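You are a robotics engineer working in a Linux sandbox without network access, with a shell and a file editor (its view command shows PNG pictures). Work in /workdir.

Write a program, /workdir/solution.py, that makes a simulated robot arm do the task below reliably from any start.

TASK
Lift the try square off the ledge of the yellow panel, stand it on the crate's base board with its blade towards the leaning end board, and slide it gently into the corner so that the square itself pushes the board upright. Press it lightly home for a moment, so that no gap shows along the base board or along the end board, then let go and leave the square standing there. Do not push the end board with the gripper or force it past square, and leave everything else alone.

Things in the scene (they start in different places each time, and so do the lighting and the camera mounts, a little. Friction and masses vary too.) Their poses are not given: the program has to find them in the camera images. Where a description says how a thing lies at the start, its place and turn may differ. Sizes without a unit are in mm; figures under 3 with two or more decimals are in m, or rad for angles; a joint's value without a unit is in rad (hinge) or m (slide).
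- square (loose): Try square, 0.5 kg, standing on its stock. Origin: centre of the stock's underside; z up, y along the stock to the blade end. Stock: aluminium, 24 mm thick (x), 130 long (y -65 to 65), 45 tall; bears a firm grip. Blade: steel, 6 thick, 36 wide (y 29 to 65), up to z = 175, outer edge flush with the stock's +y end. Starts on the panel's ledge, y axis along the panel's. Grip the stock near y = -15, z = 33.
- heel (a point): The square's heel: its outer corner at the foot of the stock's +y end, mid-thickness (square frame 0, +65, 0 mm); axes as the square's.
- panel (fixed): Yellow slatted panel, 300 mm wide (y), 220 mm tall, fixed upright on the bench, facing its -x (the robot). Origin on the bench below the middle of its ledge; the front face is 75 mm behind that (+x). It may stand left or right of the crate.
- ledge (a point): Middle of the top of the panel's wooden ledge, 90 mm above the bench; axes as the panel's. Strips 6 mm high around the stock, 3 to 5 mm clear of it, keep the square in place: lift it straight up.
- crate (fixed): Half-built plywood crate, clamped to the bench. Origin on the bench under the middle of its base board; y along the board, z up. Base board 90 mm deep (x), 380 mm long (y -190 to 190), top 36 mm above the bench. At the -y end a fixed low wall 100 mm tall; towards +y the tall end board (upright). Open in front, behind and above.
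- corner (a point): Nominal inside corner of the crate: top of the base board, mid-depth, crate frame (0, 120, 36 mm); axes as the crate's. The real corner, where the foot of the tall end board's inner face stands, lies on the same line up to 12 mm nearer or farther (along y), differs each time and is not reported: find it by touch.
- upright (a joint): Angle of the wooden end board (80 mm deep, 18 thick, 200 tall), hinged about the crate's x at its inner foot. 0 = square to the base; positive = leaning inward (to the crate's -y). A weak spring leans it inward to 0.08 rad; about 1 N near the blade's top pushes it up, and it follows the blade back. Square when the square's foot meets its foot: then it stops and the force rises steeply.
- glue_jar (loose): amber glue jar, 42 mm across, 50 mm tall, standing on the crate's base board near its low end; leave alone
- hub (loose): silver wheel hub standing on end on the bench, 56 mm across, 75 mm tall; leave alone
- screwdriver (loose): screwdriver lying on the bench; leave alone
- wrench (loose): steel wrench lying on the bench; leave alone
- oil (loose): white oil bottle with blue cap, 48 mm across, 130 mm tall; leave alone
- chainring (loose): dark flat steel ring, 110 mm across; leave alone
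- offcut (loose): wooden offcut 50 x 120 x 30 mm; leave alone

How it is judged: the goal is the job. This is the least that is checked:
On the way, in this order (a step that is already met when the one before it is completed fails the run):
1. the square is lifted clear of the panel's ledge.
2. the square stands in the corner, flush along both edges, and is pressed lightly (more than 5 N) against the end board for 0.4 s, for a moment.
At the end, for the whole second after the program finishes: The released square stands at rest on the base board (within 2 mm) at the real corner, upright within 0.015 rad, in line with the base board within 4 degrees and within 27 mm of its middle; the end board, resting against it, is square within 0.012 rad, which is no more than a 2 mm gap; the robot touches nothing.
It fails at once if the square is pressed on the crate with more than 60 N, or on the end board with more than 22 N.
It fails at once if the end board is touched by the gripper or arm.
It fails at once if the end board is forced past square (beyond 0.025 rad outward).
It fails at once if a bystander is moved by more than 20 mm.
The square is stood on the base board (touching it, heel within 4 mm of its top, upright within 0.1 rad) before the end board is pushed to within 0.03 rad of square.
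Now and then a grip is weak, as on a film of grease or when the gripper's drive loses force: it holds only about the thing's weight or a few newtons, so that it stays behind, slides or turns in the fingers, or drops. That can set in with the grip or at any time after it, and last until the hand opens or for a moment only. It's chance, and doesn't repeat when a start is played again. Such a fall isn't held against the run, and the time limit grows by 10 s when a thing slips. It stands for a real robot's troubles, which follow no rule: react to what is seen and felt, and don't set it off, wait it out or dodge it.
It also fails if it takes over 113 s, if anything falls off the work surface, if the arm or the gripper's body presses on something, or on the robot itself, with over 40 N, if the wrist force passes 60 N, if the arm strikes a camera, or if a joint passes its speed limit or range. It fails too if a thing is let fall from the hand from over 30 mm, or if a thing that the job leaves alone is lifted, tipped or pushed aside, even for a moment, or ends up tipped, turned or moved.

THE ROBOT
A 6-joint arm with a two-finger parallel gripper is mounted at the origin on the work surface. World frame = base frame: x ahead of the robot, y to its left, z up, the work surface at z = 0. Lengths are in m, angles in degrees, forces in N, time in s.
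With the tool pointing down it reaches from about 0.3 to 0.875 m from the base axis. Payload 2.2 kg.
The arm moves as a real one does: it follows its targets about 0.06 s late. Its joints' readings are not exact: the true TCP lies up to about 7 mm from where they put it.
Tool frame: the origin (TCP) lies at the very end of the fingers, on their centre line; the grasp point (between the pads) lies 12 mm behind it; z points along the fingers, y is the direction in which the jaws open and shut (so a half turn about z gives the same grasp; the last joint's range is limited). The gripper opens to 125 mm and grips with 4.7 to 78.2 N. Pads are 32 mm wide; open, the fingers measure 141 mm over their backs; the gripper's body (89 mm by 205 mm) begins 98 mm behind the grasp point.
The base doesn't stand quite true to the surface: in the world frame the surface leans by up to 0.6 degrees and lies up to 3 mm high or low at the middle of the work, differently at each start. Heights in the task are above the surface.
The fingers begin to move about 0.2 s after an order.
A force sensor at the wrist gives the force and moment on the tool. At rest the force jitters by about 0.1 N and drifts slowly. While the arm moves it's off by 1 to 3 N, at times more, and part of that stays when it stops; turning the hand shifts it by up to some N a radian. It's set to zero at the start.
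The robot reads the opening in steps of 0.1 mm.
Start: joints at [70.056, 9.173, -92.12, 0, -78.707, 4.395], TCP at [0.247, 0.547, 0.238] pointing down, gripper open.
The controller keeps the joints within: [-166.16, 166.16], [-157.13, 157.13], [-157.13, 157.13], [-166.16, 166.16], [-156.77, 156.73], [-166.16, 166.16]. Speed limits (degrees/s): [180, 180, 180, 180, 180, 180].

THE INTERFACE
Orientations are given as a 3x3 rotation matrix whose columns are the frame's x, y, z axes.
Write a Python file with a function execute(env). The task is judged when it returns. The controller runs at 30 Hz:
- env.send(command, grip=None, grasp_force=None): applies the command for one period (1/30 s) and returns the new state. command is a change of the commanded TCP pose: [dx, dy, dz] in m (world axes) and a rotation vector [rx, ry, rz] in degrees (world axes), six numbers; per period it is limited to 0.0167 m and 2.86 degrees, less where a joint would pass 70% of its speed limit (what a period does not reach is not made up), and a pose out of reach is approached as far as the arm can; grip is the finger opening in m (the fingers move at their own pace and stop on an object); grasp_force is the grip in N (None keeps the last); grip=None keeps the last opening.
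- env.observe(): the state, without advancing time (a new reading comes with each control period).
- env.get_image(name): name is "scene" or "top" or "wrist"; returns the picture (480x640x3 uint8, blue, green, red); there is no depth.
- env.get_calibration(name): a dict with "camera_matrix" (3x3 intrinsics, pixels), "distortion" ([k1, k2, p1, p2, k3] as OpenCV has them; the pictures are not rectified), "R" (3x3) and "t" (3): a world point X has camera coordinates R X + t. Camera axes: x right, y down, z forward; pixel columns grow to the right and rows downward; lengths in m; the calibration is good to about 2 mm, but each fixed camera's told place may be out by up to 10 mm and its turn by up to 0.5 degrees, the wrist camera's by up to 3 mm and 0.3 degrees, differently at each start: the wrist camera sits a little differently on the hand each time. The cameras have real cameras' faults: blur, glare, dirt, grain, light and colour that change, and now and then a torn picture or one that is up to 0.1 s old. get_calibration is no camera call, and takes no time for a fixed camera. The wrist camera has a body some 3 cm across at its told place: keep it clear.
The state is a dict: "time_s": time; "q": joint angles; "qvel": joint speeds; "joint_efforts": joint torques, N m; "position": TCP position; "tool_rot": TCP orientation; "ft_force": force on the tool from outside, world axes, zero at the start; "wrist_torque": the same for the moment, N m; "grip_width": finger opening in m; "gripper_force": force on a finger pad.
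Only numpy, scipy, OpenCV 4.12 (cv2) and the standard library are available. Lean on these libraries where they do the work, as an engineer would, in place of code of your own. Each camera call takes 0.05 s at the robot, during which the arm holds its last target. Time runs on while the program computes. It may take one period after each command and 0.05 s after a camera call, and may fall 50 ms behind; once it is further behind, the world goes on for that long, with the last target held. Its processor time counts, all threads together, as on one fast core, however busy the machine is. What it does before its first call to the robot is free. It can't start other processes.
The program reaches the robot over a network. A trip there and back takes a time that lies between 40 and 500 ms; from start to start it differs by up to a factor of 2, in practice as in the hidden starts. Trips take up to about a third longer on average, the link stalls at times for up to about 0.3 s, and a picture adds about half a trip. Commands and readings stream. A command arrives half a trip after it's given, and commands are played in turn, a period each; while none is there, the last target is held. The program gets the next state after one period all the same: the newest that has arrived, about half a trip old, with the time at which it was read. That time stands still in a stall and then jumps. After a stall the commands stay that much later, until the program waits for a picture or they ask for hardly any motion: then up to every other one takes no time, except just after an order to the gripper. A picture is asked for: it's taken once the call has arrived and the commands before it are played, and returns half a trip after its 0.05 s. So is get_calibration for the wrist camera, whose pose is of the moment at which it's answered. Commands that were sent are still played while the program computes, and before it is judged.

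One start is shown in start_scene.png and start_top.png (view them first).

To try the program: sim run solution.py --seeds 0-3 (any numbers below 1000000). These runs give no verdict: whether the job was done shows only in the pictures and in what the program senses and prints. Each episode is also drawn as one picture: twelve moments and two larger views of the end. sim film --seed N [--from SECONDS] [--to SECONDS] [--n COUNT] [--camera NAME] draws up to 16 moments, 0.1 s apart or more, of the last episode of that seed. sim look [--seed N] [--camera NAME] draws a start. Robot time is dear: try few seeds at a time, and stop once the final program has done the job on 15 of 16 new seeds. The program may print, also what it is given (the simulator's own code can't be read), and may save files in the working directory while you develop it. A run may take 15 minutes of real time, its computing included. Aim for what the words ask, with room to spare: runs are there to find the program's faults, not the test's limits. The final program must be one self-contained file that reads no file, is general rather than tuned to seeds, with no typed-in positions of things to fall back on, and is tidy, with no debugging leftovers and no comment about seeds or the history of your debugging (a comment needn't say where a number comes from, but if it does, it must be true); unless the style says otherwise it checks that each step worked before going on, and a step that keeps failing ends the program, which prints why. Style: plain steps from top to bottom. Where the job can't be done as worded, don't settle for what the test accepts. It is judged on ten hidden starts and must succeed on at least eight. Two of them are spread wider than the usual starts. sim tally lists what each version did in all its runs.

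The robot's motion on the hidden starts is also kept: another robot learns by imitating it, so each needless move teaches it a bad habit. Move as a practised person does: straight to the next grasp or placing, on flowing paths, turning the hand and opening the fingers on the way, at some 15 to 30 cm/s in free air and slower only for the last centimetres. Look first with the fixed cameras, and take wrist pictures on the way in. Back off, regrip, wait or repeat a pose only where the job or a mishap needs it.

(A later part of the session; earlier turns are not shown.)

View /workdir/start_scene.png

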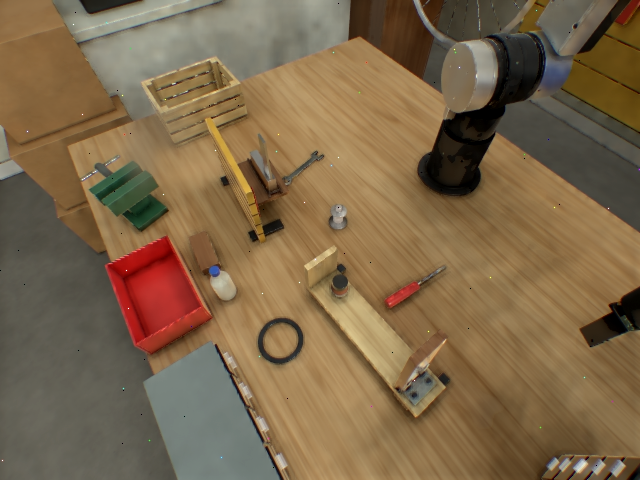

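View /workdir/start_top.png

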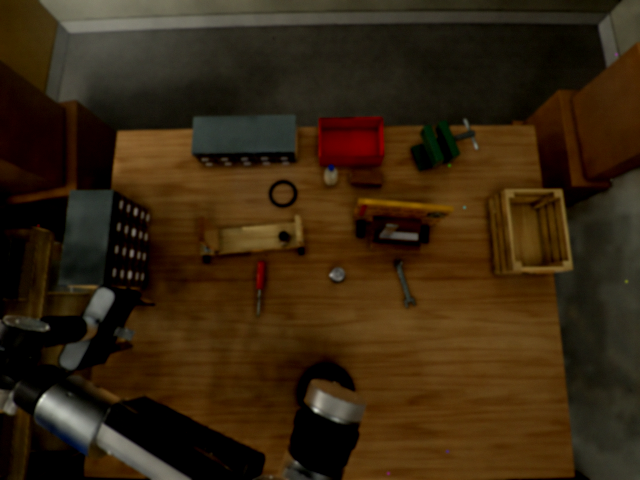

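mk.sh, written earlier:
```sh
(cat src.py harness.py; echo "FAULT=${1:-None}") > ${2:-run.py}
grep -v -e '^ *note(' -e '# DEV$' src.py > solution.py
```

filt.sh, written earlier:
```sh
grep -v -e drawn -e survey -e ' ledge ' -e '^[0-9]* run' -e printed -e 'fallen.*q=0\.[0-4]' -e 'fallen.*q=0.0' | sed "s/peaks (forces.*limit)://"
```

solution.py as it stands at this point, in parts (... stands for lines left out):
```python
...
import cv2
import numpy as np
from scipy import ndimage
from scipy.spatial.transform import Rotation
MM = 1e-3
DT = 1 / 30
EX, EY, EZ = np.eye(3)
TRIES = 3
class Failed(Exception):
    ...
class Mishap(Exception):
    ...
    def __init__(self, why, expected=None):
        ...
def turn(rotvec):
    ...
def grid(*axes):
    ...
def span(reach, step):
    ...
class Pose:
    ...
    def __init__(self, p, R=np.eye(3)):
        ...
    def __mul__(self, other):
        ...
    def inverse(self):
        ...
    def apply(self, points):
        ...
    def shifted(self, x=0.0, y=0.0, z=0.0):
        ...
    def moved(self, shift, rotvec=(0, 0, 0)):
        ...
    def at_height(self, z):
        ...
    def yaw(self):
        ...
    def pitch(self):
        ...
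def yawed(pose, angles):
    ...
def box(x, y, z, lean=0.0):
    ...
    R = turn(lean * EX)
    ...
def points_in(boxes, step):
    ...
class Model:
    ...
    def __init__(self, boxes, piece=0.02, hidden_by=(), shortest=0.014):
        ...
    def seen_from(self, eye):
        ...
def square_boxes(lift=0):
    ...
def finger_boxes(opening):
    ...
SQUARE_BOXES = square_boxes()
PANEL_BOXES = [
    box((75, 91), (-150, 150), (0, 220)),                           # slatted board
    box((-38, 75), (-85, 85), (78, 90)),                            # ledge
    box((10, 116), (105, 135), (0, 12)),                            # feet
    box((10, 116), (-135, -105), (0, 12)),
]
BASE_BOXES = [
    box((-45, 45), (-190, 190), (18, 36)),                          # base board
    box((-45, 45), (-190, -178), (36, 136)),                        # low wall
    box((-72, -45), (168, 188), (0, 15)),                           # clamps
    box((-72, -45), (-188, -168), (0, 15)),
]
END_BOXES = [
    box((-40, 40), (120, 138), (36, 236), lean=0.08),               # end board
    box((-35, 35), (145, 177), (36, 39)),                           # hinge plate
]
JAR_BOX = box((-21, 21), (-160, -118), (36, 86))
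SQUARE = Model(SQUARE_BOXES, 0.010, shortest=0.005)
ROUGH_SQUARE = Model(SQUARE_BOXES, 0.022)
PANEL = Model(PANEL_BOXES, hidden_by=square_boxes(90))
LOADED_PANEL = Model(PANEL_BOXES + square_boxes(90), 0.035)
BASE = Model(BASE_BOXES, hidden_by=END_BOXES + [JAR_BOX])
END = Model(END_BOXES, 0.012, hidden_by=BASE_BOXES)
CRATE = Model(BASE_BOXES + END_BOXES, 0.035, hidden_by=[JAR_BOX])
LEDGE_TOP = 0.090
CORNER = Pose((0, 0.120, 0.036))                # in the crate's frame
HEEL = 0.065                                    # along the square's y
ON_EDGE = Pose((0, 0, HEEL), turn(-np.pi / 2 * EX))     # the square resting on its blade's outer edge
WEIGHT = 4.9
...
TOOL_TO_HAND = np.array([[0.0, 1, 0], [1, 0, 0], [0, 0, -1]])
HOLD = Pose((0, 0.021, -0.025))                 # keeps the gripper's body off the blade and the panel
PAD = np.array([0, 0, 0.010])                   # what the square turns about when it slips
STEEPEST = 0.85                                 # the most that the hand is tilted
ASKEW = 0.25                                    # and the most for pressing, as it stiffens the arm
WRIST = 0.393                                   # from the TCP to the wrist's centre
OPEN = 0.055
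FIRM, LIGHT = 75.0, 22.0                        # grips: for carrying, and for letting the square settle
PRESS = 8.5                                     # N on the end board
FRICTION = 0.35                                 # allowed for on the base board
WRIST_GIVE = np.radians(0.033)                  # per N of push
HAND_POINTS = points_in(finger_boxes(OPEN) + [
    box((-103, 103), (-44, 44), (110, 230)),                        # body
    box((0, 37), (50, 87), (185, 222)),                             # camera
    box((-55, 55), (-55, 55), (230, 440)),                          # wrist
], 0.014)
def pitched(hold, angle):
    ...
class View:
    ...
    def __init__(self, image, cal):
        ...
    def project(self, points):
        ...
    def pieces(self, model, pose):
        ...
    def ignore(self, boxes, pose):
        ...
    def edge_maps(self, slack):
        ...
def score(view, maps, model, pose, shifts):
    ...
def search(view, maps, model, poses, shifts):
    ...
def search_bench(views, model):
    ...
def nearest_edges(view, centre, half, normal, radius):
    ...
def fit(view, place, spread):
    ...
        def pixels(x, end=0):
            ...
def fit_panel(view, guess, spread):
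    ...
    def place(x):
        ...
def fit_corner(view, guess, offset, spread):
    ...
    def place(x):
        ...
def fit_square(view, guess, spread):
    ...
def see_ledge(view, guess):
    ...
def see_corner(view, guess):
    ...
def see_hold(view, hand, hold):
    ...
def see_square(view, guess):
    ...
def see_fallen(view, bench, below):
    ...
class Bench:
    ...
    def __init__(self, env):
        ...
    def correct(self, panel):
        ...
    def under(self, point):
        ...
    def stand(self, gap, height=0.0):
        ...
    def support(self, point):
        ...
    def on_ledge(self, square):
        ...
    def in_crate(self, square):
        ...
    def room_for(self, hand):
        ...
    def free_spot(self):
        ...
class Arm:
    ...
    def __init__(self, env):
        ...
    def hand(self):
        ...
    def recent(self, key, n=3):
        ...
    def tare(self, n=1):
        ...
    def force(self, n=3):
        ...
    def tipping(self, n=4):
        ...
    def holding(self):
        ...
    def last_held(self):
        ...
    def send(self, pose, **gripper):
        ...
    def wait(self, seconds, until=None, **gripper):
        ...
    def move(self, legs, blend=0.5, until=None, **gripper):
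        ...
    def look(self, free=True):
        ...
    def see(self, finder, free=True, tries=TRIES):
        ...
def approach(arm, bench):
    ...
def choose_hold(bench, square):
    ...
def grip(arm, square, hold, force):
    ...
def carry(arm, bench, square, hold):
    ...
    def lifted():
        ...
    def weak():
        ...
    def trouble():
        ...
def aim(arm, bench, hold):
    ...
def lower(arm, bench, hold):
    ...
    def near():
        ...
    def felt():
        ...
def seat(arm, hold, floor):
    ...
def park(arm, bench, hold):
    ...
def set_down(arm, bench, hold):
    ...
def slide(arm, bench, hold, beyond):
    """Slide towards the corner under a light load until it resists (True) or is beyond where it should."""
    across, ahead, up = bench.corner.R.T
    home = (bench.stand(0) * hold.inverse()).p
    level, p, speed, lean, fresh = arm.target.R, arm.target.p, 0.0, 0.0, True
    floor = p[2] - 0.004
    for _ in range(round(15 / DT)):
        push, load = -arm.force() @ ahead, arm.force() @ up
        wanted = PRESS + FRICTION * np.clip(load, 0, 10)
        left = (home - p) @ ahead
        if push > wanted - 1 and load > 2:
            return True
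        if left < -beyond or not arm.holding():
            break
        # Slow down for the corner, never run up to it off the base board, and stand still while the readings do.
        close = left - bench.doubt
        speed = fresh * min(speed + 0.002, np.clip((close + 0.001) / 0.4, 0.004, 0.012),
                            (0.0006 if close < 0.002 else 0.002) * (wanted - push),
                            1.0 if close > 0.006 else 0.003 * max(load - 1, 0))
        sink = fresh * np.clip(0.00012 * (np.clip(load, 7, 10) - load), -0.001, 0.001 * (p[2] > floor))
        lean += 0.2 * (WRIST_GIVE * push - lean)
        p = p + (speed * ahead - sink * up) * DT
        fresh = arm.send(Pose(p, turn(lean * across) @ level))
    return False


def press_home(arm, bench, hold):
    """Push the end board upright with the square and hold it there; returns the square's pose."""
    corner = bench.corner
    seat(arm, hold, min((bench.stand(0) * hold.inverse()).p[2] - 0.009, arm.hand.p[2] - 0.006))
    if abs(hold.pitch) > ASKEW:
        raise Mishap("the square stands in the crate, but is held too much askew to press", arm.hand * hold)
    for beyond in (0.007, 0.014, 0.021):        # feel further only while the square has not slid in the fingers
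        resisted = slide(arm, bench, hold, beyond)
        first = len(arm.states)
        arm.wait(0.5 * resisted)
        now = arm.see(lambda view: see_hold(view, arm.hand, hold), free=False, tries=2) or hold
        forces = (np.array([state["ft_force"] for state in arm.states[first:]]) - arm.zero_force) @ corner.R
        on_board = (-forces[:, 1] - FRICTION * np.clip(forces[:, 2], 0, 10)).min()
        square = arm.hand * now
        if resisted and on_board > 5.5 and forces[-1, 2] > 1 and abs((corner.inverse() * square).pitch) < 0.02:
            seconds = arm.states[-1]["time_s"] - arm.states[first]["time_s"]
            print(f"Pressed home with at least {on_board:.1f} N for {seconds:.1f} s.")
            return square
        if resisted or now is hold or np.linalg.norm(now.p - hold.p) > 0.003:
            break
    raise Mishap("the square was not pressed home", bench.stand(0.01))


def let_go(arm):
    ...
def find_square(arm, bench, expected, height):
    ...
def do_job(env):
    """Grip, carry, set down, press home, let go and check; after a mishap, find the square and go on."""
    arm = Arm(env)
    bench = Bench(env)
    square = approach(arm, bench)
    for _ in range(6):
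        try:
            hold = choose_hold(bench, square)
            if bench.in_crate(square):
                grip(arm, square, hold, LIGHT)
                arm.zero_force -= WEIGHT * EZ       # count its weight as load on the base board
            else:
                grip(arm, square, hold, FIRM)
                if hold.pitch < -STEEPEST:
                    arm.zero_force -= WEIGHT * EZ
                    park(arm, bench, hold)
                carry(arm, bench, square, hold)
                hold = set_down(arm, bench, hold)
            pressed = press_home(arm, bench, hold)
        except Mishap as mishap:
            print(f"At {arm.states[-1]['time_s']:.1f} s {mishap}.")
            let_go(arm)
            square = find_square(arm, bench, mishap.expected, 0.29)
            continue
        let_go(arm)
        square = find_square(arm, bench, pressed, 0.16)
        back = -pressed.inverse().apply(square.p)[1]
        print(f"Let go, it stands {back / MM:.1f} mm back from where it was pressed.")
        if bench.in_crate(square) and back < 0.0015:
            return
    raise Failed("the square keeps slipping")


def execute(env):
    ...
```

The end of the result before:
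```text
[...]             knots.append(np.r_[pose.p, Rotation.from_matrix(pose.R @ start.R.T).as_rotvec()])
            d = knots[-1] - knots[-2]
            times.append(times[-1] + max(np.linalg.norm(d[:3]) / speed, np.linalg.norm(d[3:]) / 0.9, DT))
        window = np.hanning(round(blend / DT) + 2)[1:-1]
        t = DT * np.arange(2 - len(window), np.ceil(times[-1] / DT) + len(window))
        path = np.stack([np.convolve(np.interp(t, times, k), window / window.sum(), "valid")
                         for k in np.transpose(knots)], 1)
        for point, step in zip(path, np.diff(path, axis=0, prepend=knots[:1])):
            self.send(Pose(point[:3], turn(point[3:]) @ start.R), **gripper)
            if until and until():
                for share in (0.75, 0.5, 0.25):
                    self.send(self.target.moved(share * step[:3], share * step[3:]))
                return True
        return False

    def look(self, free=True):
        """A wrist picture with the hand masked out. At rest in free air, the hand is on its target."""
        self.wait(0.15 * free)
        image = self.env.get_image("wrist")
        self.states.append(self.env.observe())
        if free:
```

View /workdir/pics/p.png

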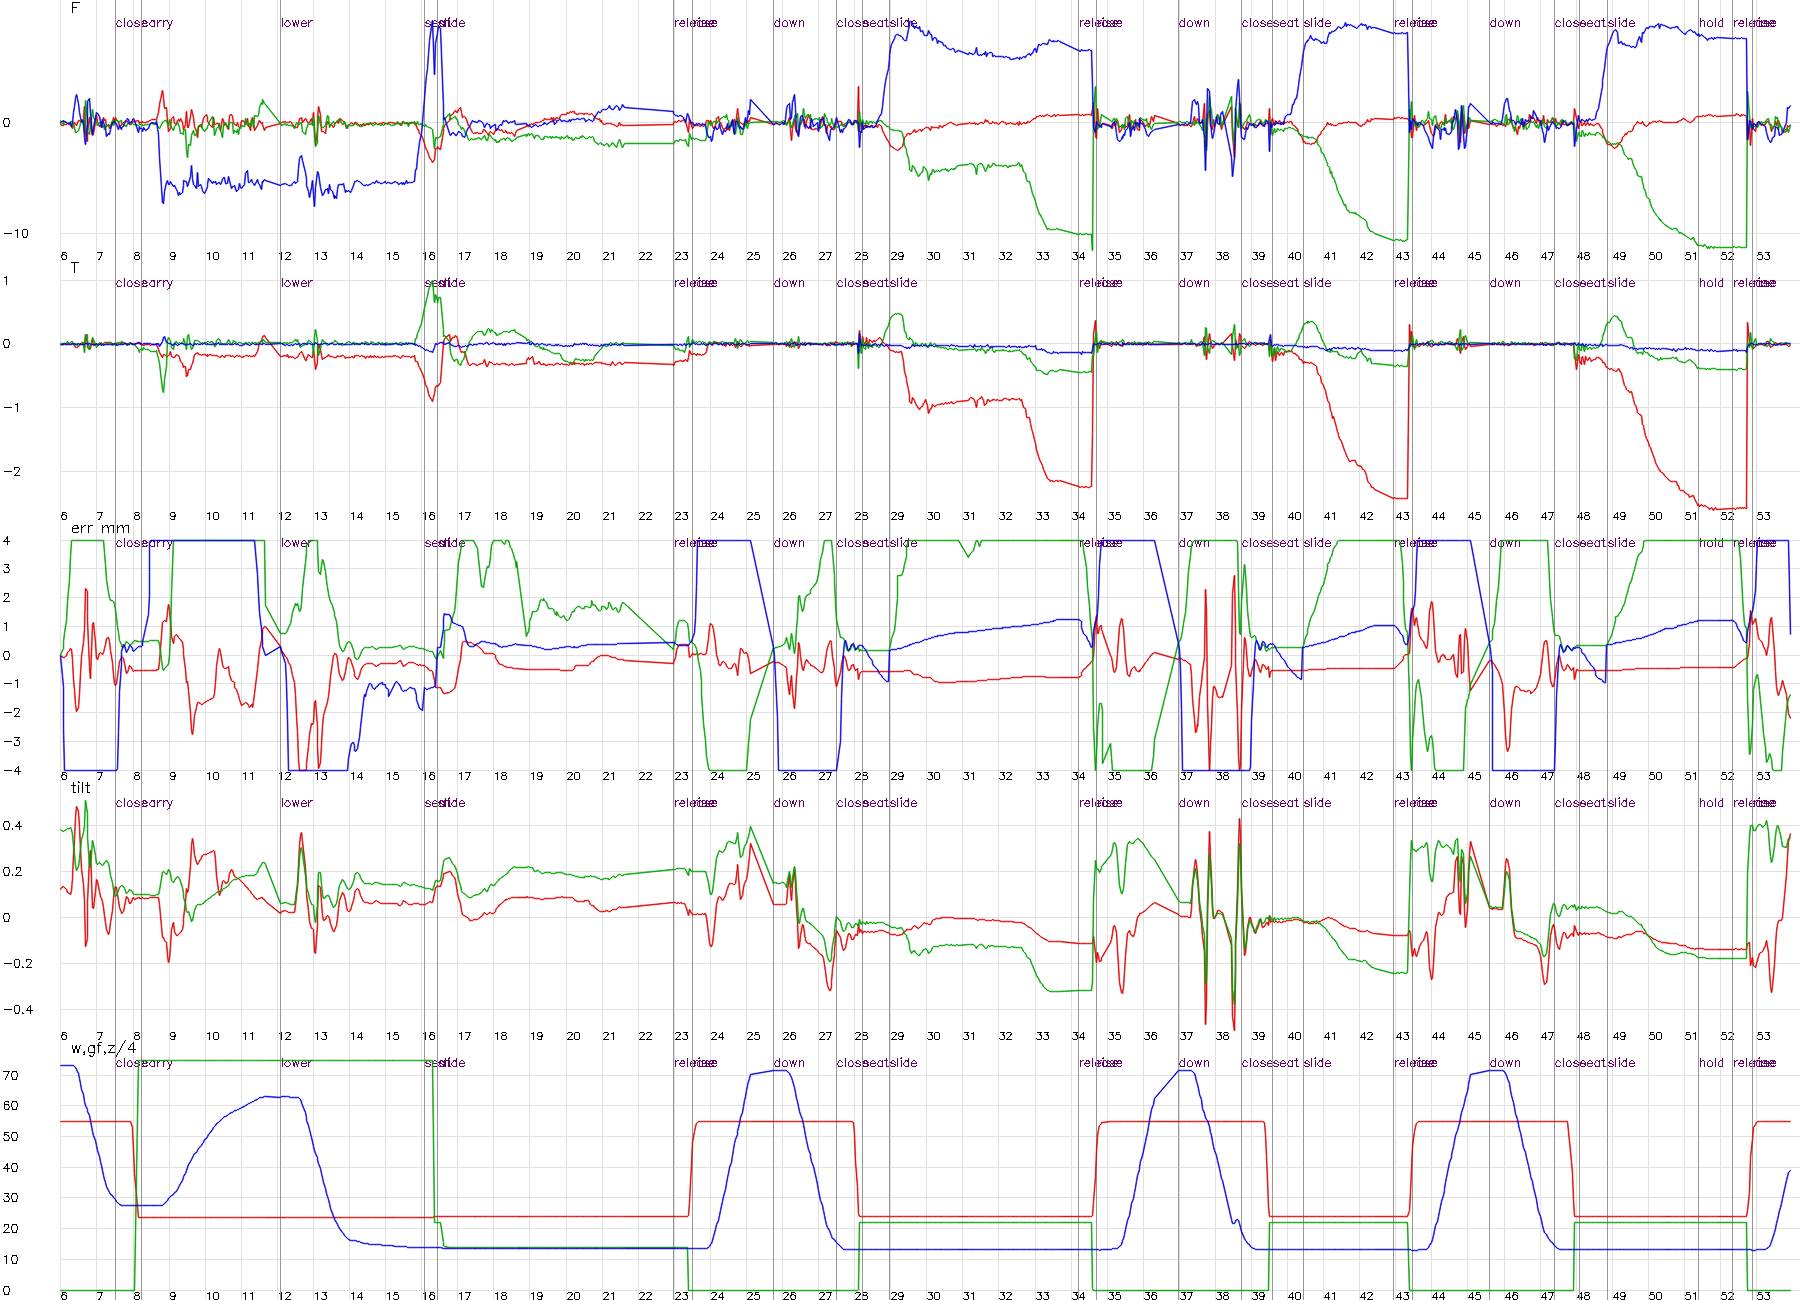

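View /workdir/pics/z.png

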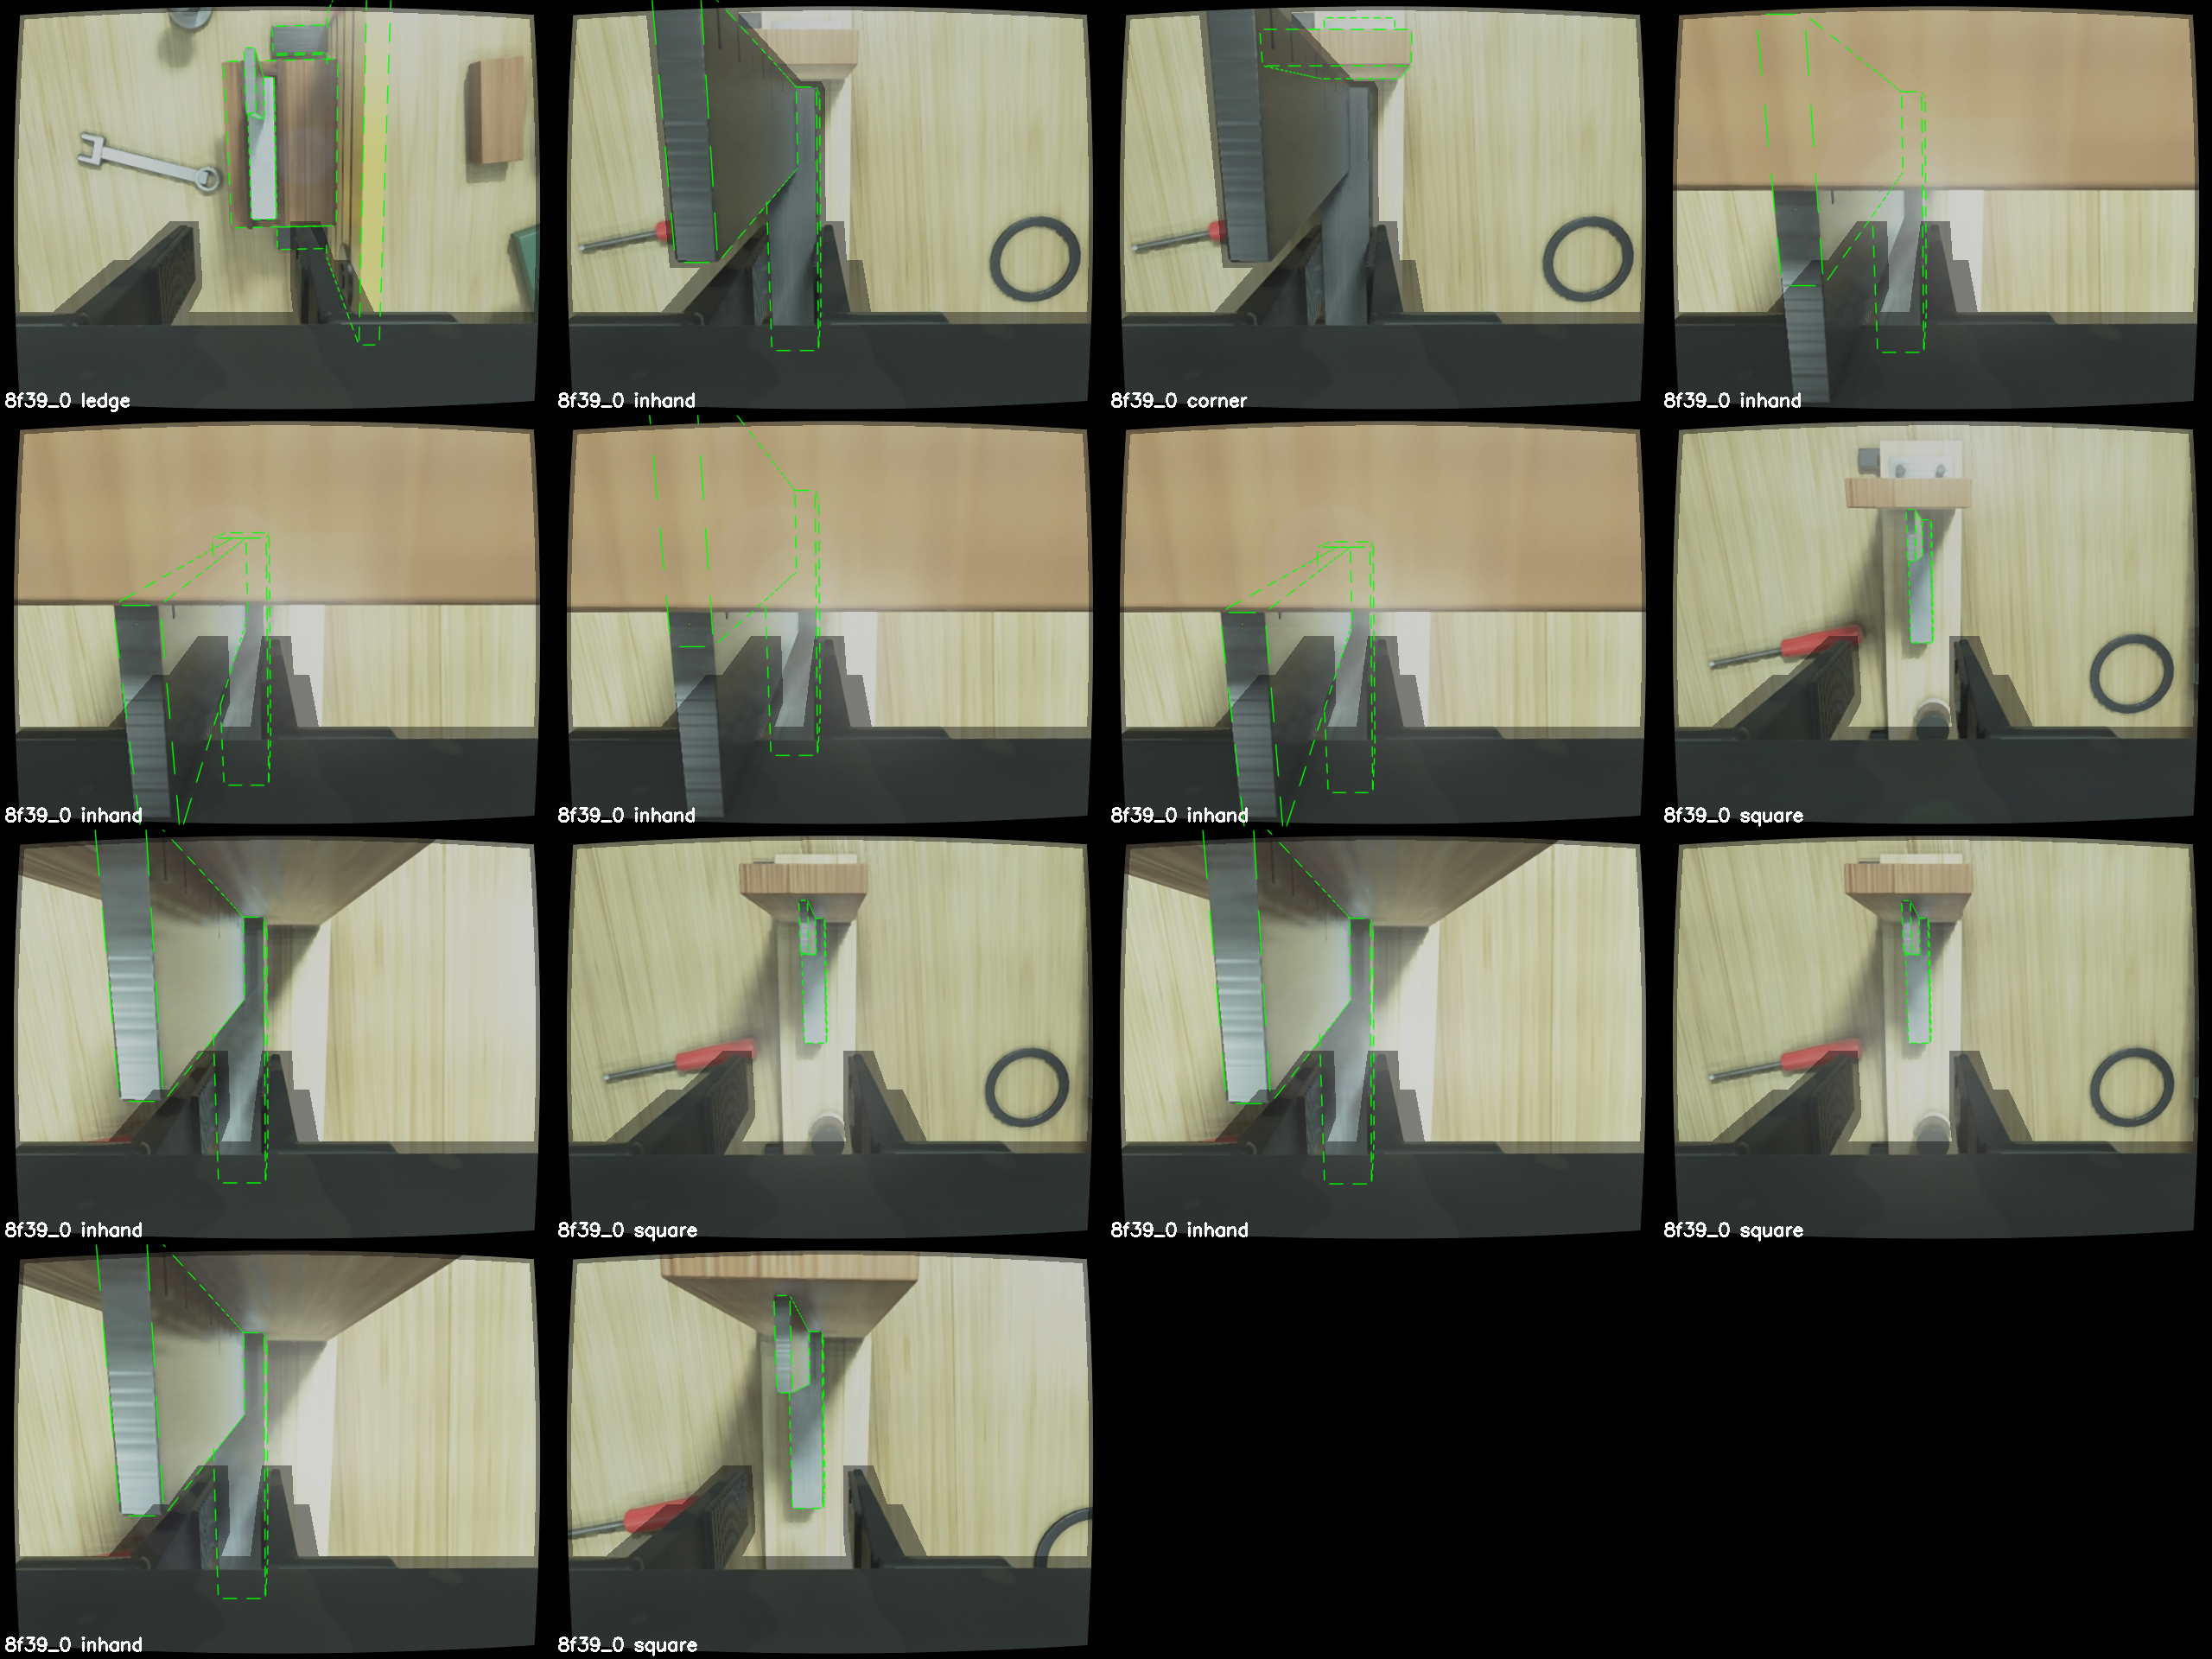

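```bash
cd /workdir; cat > sl.py <<'E'
import pickle,glob,os,numpy as np
np.set_printoptions(suppress=True,precision=2,linewidth=200)
L=pickle.load(open('d/r_8f39_0.pkl','rb'))
for tag,c,s in L['log']:
    if 15.7<s['time_s']<17.0: print(tag,round(s['time_s'],2),round(s['grip_width']*1000,1),round(s['gripper_force'],1),s['ft_force'],s['position']*1000)
for f in sorted(glob.glob('d/r_*.pkl'),key=os.path.getmtime):
    L=pickle.load(open(f,'rb'));log=L['log']
    out=[];prev=None
    for tag,c,s in log:
        g=round(s['gripper_force'])
        if prev is None or abs(g-prev)>2: out.append('%s %.1f:%d'%(tag[:3],s['time_s'],g));prev=g
    print(f[4:-4],' | '.join(out[1:14]))
E
python3 sl.py; sim film --seed 208 --from 13 --to 22 --camera wrist; sim film --seed 213 --from 13 --to 22 --camera wrist
```

```text
lower 15.73 23.7 74.9 [-0.04  0.01 -5.41] [500.61 278.37  55.37]
lower 15.77 23.7 74.9 [-0.04 -0.1  -5.33] [500.62 278.38  55.24]
lower 15.8 23.7 74.9 [-0.08  0.08 -5.29] [500.63 278.38  55.12]
lower 15.83 23.7 74.9 [-0.26 -0.06 -4.28] [500.64 278.39  55.08]
lower 15.86 23.7 74.9 [-0.33 -0.18 -4.26] [500.66 278.4   55.08]
lower 15.86 23.7 74.9 [-0.33 -0.18 -4.26] [500.66 278.4   55.08]
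lower 15.89 23.7 74.9 [-0.6   0.1  -3.17] [500.68 278.41  55.06]
lower 15.93 23.7 74.9 [-0.64 -0.1  -2.53] [500.69 278.42  55.04]
lower 15.95 23.7 74.9 [-1.03 -0.12 -1.81] [500.69 278.42  55.03]
lower 15.98 23.7 74.9 [-1.17 -0.02 -0.96] [500.7  278.43  55.01]
lower 16.02 23.7 74.9 [-1.34 -0.08 -0.  ] [500.71 278.44  55.  ]
seat 16.08 23.7 74.9 [-1.94 -0.18  2.16] [500.73 278.46  54.96]
seat 16.12 23.7 74.9 [-2.27  0.01  3.32] [500.75 278.47  54.94]
seat 16.14 23.7 74.9 [-2.49 -0.16  4.25] [500.78 278.48  54.93]
seat 16.16 23.7 74.9 [-2.63 -0.17  4.82] [500.8  278.49  54.92]
seat 16.19 23.7 74.9 [-2.88 -0.21  6.08] [500.85 278.5   54.91]
seat 16.23 23.7 74.9 [-3.22 -0.24  7.36] [500.88 278.51  54.89]
seat 16.27 23.7 74.9 [-3.48 -0.3   8.66] [500.9  278.52  54.87]
seat 16.31 23.7 74.9 [-3.69 -0.33  9.22] [500.92 278.53  54.87]
seat 16.36 23.9 22.0 [-3.55 -2.06  4.31] [501.24 278.64  54.82]
seat 16.39 23.9 22.0 [-2.44 -1.18  7.13] [501.51 278.72  54.82]
seat 16.43 23.9 22.0 [-2.44 -1.29  7.99] [501.51 278.72  54.82]
slide 16.43 23.9 22.0 [-2.44 -1.29  7.99] [501.51 278.72  54.82]
slide 16.44 23.9 22.0 [-2.31 -1.32  8.08] [501.51 278.72  54.82]
slide 16.48 23.9 22.0 [-2.5  -1.19  8.66] [501.51 278.72  54.82]
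slide 16.51 23.9 22.0 [-2.56 -1.06  8.46] [501.51 278.72  54.82]
slide 16.59 23.9 15.5 [-0.85 -0.11  1.43] [501.75 279.18  54.2 ]
slide 16.62 23.9 14.4 [-0.5   0.23  0.26] [501.75 279.22  53.81]
slide 16.63 23.9 14.1 [-0.28  0.28  0.42] [501.75 279.2   53.7 ]
slide 16.63 23.9 14.1 [-0.28  0.28  0.42] [501.75 279.2   53.7 ]
slide 16.63 23.9 14.1 [-0.28  0.28  0.42] [501.75 279.2   53.7 ]
slide 16.63 23.9 14.1 [-0.28  0.28  0.42] [501.75 279.2   53.7 ]
slide 16.76 23.9 13.8 [ 0.21  0.76 -0.98] [501.73 279.18  53.72]
slide 16.79 23.9 13.8 [ 0.62  0.19 -1.2 ] [501.69 279.11  53.79]
slide 16.87 23.9 13.8 [ 0.77  0.32 -0.92] [501.64 278.97  53.99]
slide 16.9 23.9 13.8 [ 1.02  0.43 -1.01] [501.56 278.94  53.99]
slide 16.93 23.9 13.8 [ 1.09  0.42 -1.16] [501.46 278.9   54.  ]
slide 16.96 23.9 13.8 [ 0.95  0.23 -1.15] [501.26 278.81  54.01]
slide 16.99 23.9 13.8 [ 0.89  0.2  -1.  ] [501.06 278.73  54.01]
5c54_0 clo 7.2:75 | sli 13.9:22 | rel 20.0:0
ff85_0 clo 7.5:75 | sli 13.7:22 | rel 18.9:0
633b_0 clo 7.5:75 | sli 14.4:22 | rel 20.0:0
2900_0 clo 7.2:69 | clo 7.2:75 | sli 15.0:22 | rel 20.5:0
1474_0 clo 5.9:73 | sli 14.0:22 | rel 19.3:0
77e6_0 clo 6.7:70 | clo 6.7:75 | sli 15.5:22 | rel 21.3:0
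458c_0 clo 7.6:75 | sli 15.9:22 | rel 22.1:0
9623_0 clo 8.9:73 | sli 16.3:22 | rel 22.6:0
0c1d_0 clo 6.4:75 | sli 13.5:22 | rel 18.6:0
3d1d_0 clo 9.1:71 | clo 9.1:75 | sli 17.0:22 | rel 22.6:0
6f81_0 clo 8.1:70 | clo 8.1:75 | sli 15.1:22 | rel 21.1:0
6c43_0 clo 8.8:75 | sli 15.7:22 | rel 21.1:0
318a_0 clo 6.2:75 | sli 13.4:22 | rel 18.4:0
44ec_0 clo 6.2:75 | sli 13.9:22 | rel 19.3:0
5f30_0 clo 7.7:75 | car 9.8:58 | car 9.9:75 | sli 13.9:22 | rel 19.2:0
5be1_0 clo 8.9:75 | car 9.1:56 | car 9.1:24 | car 9.1:16 | car 9.2:13 | car 9.8:75 | sli 15.2:22 | rel 21.9:0
5be1_1 clo 8.8:75 | sea 16.4:22
cabf_0 clo 6.3:72 | clo 6.4:75 | car 6.8:5 | rel 8.1:22 | rel 8.3:0 | clo 12.5:75 | sea 20.0:22
b0d1_0 clo 7.5:75 | car 9.3:5 | inh 13.2:75 | inh 13.4:0
2fe7_0 clo 7.3:70 | clo 7.4:75 | car 8.7:5 | car 9.0:0
8555_0 clo 8.6:75 | car 10.6:5 | car 10.9:0
1bee_0 clo 6.9:70 | clo 7.0:75 | car 9.4:5 | car 9.7:0
8bac_0 clo 8.2:75 | car 11.2:5 | car 11.5:0
8ff2_0 clo 8.7:70 | clo 8.7:75 | car 10.8:5 | car 11.0:0
5f30_1 clo 7.0:75 | sea 14.6:22 | rel 20.6:0
5be1_2 clo 8.8:75 | sea 16.5:22 | rel 22.6:0
b0d1_1 clo 7.6:75 | car 9.4:5 | rel 22.1:11 | rel 22.3:0 | clo 27.8:74 | sea 39.2:22 | rel 45.2:0 | clo 49.2:22 | rel 54.3:0
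7b5f_0 clo 6.9:75 | car 8.7:5 | rel 18.2:11 | rel 18.3:0 | clo 23.7:74 | sea 33.0:22 | rel 39.7:0 | clo 43.6:22 | rel 49.1:0 | clo 53.8:3 | clo 53.8:22 | rel 57.6:0
c7db_0 clo 8.1:75 | sea 15.7:22 | sli 16.4:5 | rel 22.0:17 | rel 22.2:0 | clo 26.9:22 | rel 34.0:0
bf1b_0 clo 7.7:75 | car 9.9:5 | car 9.9:75 | sea 17.2:22 | rel 25.4:0
6e40_0 clo 8.4:70 | clo 8.5:75 | low 13.4:6 | rel 27.7:11 | rel 27.9:0 | clo 33.5:4 | clo 33.6:75 | lan 37.8:11 | rel 42.5:0 | clo 48.3:74 | sea 58.5:22 | rel 62.9:0 | clo 67.8:22
2fe7_1 clo 7.1:75 | car 8.5:5 | car 8.8:0
2fe7_2 clo 7.3:70 | clo 7.3:75 | car 8.6:5 | car 8.9:0 | clo 14.9:75 | sea 22.8:22 | rel 29.3:0
6e40_1 clo 8.4:75 | car 11.5:60 | car 11.5:43 | car 11.6:75 | low 14.5:5
8ff2_1 clo 8.6:75 | car 10.8:5 | car 11.0:0
6d5d_0 clo 7.8:5 | clo 7.8:75 | low 12.5:5 | low 12.8:0 | clo 20.1:74 | sea 27.4:22 | rel 34.7:0 | clo 39.4:22 | rel 45.0:0
8e14_0 clo 8.9:75 | sea 17.5:22 | rel 24.1:0
310c_0 clo 7.5:75 | sea 15.4:22 | rel 21.5:0
5f78_0 clo 8.2:71 | clo 8.2:75 | sea 18.2:22 | rel 24.1:0
bd10_0 clo 6.5:75 | sea 13.8:22 | rel 20.8:0 | clo 25.2:22 | rel 29.1:0
7ad9_0 clo 7.6:70 | clo 7.6:75 | sea 14.5:22 | rel 20.4:0
e57e_0 clo 8.5:3 | clo 8.6:71 | clo 8.6:75 | sea 17.1:22 | rel 23.8:0
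1b66_0 clo 8.3:75 | sea 16.2:22 | rel 22.3:0
8f39_0 clo 8.2:75 | sea 16.4:22 | sli 16.6:15 | rel 23.4:0 | clo 28.1:22 | rel 34.6:0 | clo 39.5:22 | rel 43.4:0 | clo 48.0:22 | rel 52.8:0
picture: /workdir/pics/part_3_208.png
picture: /workdir/pics/part_4_213.png
```

View /workdir/pics/part_3_208.png

View /workdir/pics/part_4_213.png

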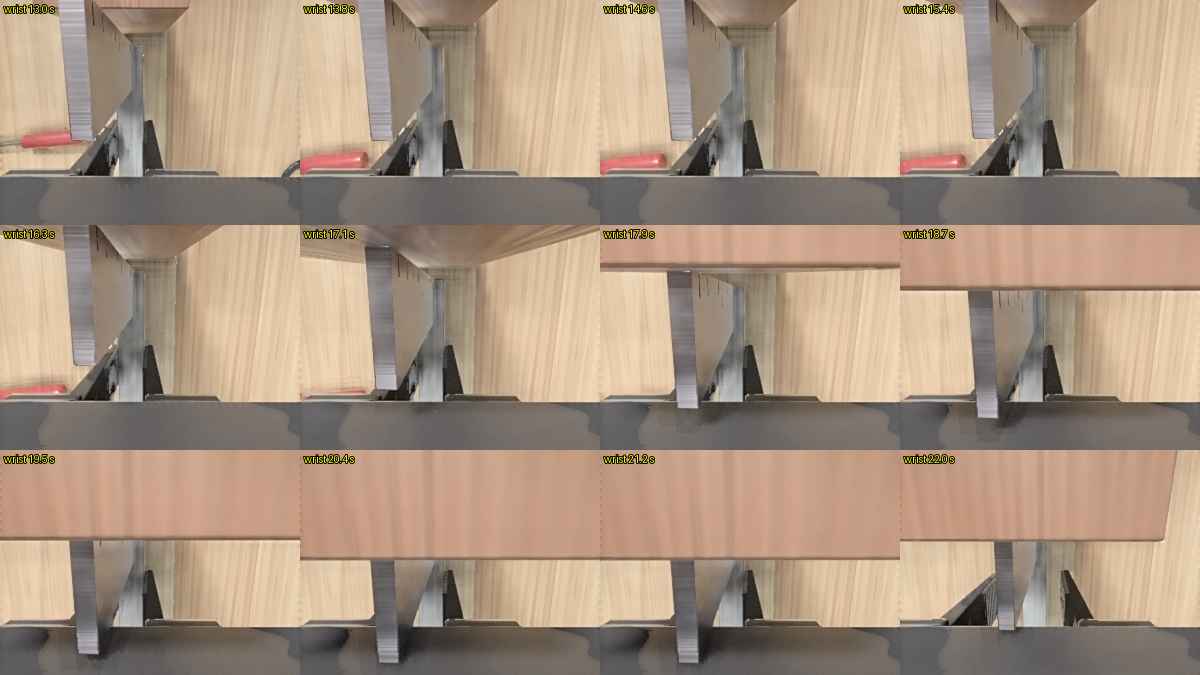

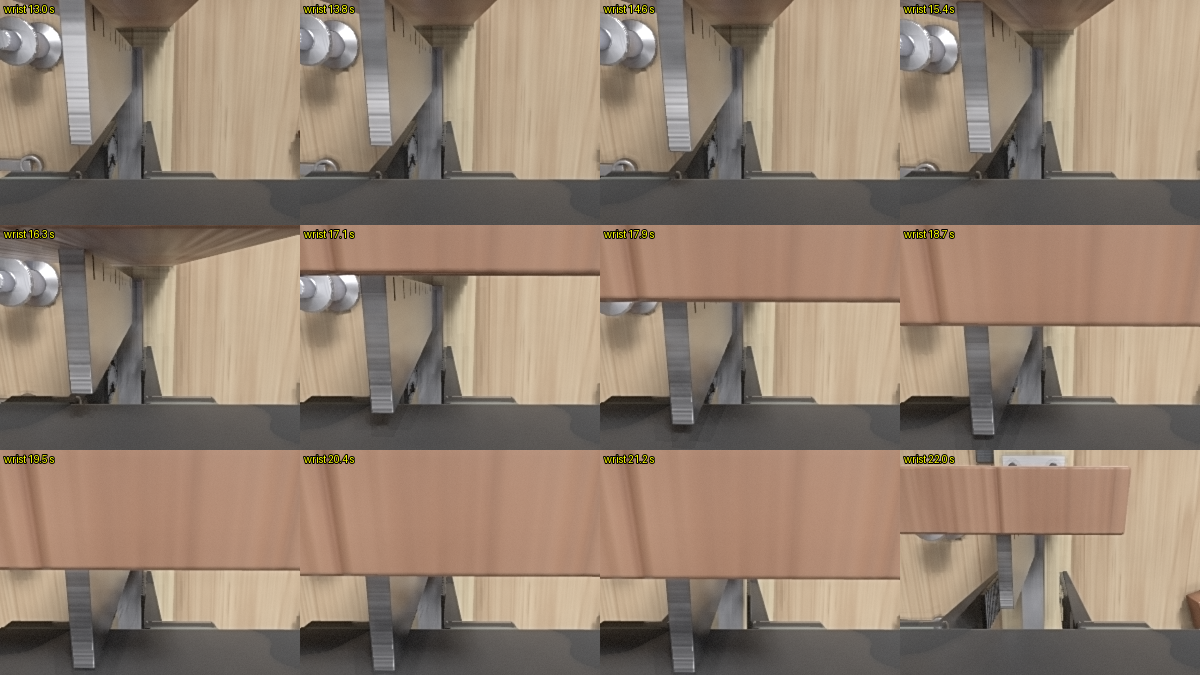

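```bash
cd /workdir; cp src.py src_prev.py; python3 - <<'E'
s=open('src.py').read()
def rep(a,b):
    global s
    assert s.count(a)==1,a
    s=s.replace(a,b)
rep('''        left = (home - p) @ ahead
        if push > wanted - 1 and load > 2:
            return True
        if left < -beyond or not arm.holding():
            break
''','''        if push > wanted - 1 and load > 2:
            return True
        if (arm.hand.p - home) @ ahead > beyond:
            break
        if not arm.holding() or arm.recent("gripper_force", 9) < 0.8 * LIGHT:
            raise Mishap("the grip went weak during the slide", arm.hand * hold)
''')
rep("close = left - bench.doubt","close = (home - p) @ ahead - bench.doubt")
rep("(0.007, 0.014, 0.021)","(0.005, 0.011, 0.017)")
rep("np.linalg.norm(now.p - hold.p) > 0.003","abs(now.p[1] - hold.p[1]) > 0.003")
rep("grip(arm, square, hold, LIGHT)","grip(arm, square.at_height(bench.stand(0).p[2]), hold, LIGHT)")
open('src.py','w').write(s)
import pickle,glob
print(sorted(round(k['got']*1000,1) for f in glob.glob('d/r_*.pkl') for t,_,k in pickle.load(open(f,'rb'))['notes'] if t=='hold' and 'got' in k and k.get('resisted')))
E
sh mk.sh "('slide',45,400,0)"; sim run run.py --seeds 200 | sh filt.sh; sh mk.sh
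```

```text
[np.float64(-3.1), np.float64(-2.1), np.float64(-1.7), np.float64(-1.3), np.float64(-1.3), np.float64(-1.0), np.float64(-0.6), np.float64(-0.5), np.float64(-0.1), np.float64(0.0), np.float64(0.1), np.float64(0.4), np.float64(0.8), np.float64(0.8), np.float64(0.9), np.float64(1.1), np.float64(1.1), np.float64(1.7), np.float64(3.1), np.float64(3.7)]
seed 200: ran (33.0 s, 0.91 s of it while the program computed)
   {'wrist_N': 13.53, 'joint_speed': 0.28}
    id 8f39_1
    11.8 inhand hold=[ -0.9  20.7 -23.7][-0.11  0.09 -0.03] q=0.8885
    11.8 corner d=[ -8.  -10.7   1.6][-0.06  0.    0.  ] q=0.7471
    INJECT ('slide', 45, 400, 0)
    At 18.3 s the grip went weak during the slide.
    21.1 square d=[-1.2  6.4 -4.4][-0.03  0.11  0.71] q=0.9571
    28.4 hold left=-0.0089 got=-0.0027 resisted=1.0
    29.3 inhand hold=[ -0.8  18.3 -27.5][-0.24  0.15 -0.15] q=0.9671
    29.3 pressed sq=[-1.7 -0.  -3. ][-0.36  0.3   0.51] on_board=7.4173 F=[  1.08 -11.11  12.39]
    Pressed home with at least 7.4 N for 0.9 s.
    31.6 square d=[-0.6  0.5 -2.1][ 0.02 -0.18  0.13] q=1.0
    31.6 end d=[-0.6  0.5 -2.1][ 0.02 -0.18  0.13]
    Let go, it stands -0.5 mm back from where it was pressed.
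    The square stands in the corner.
```

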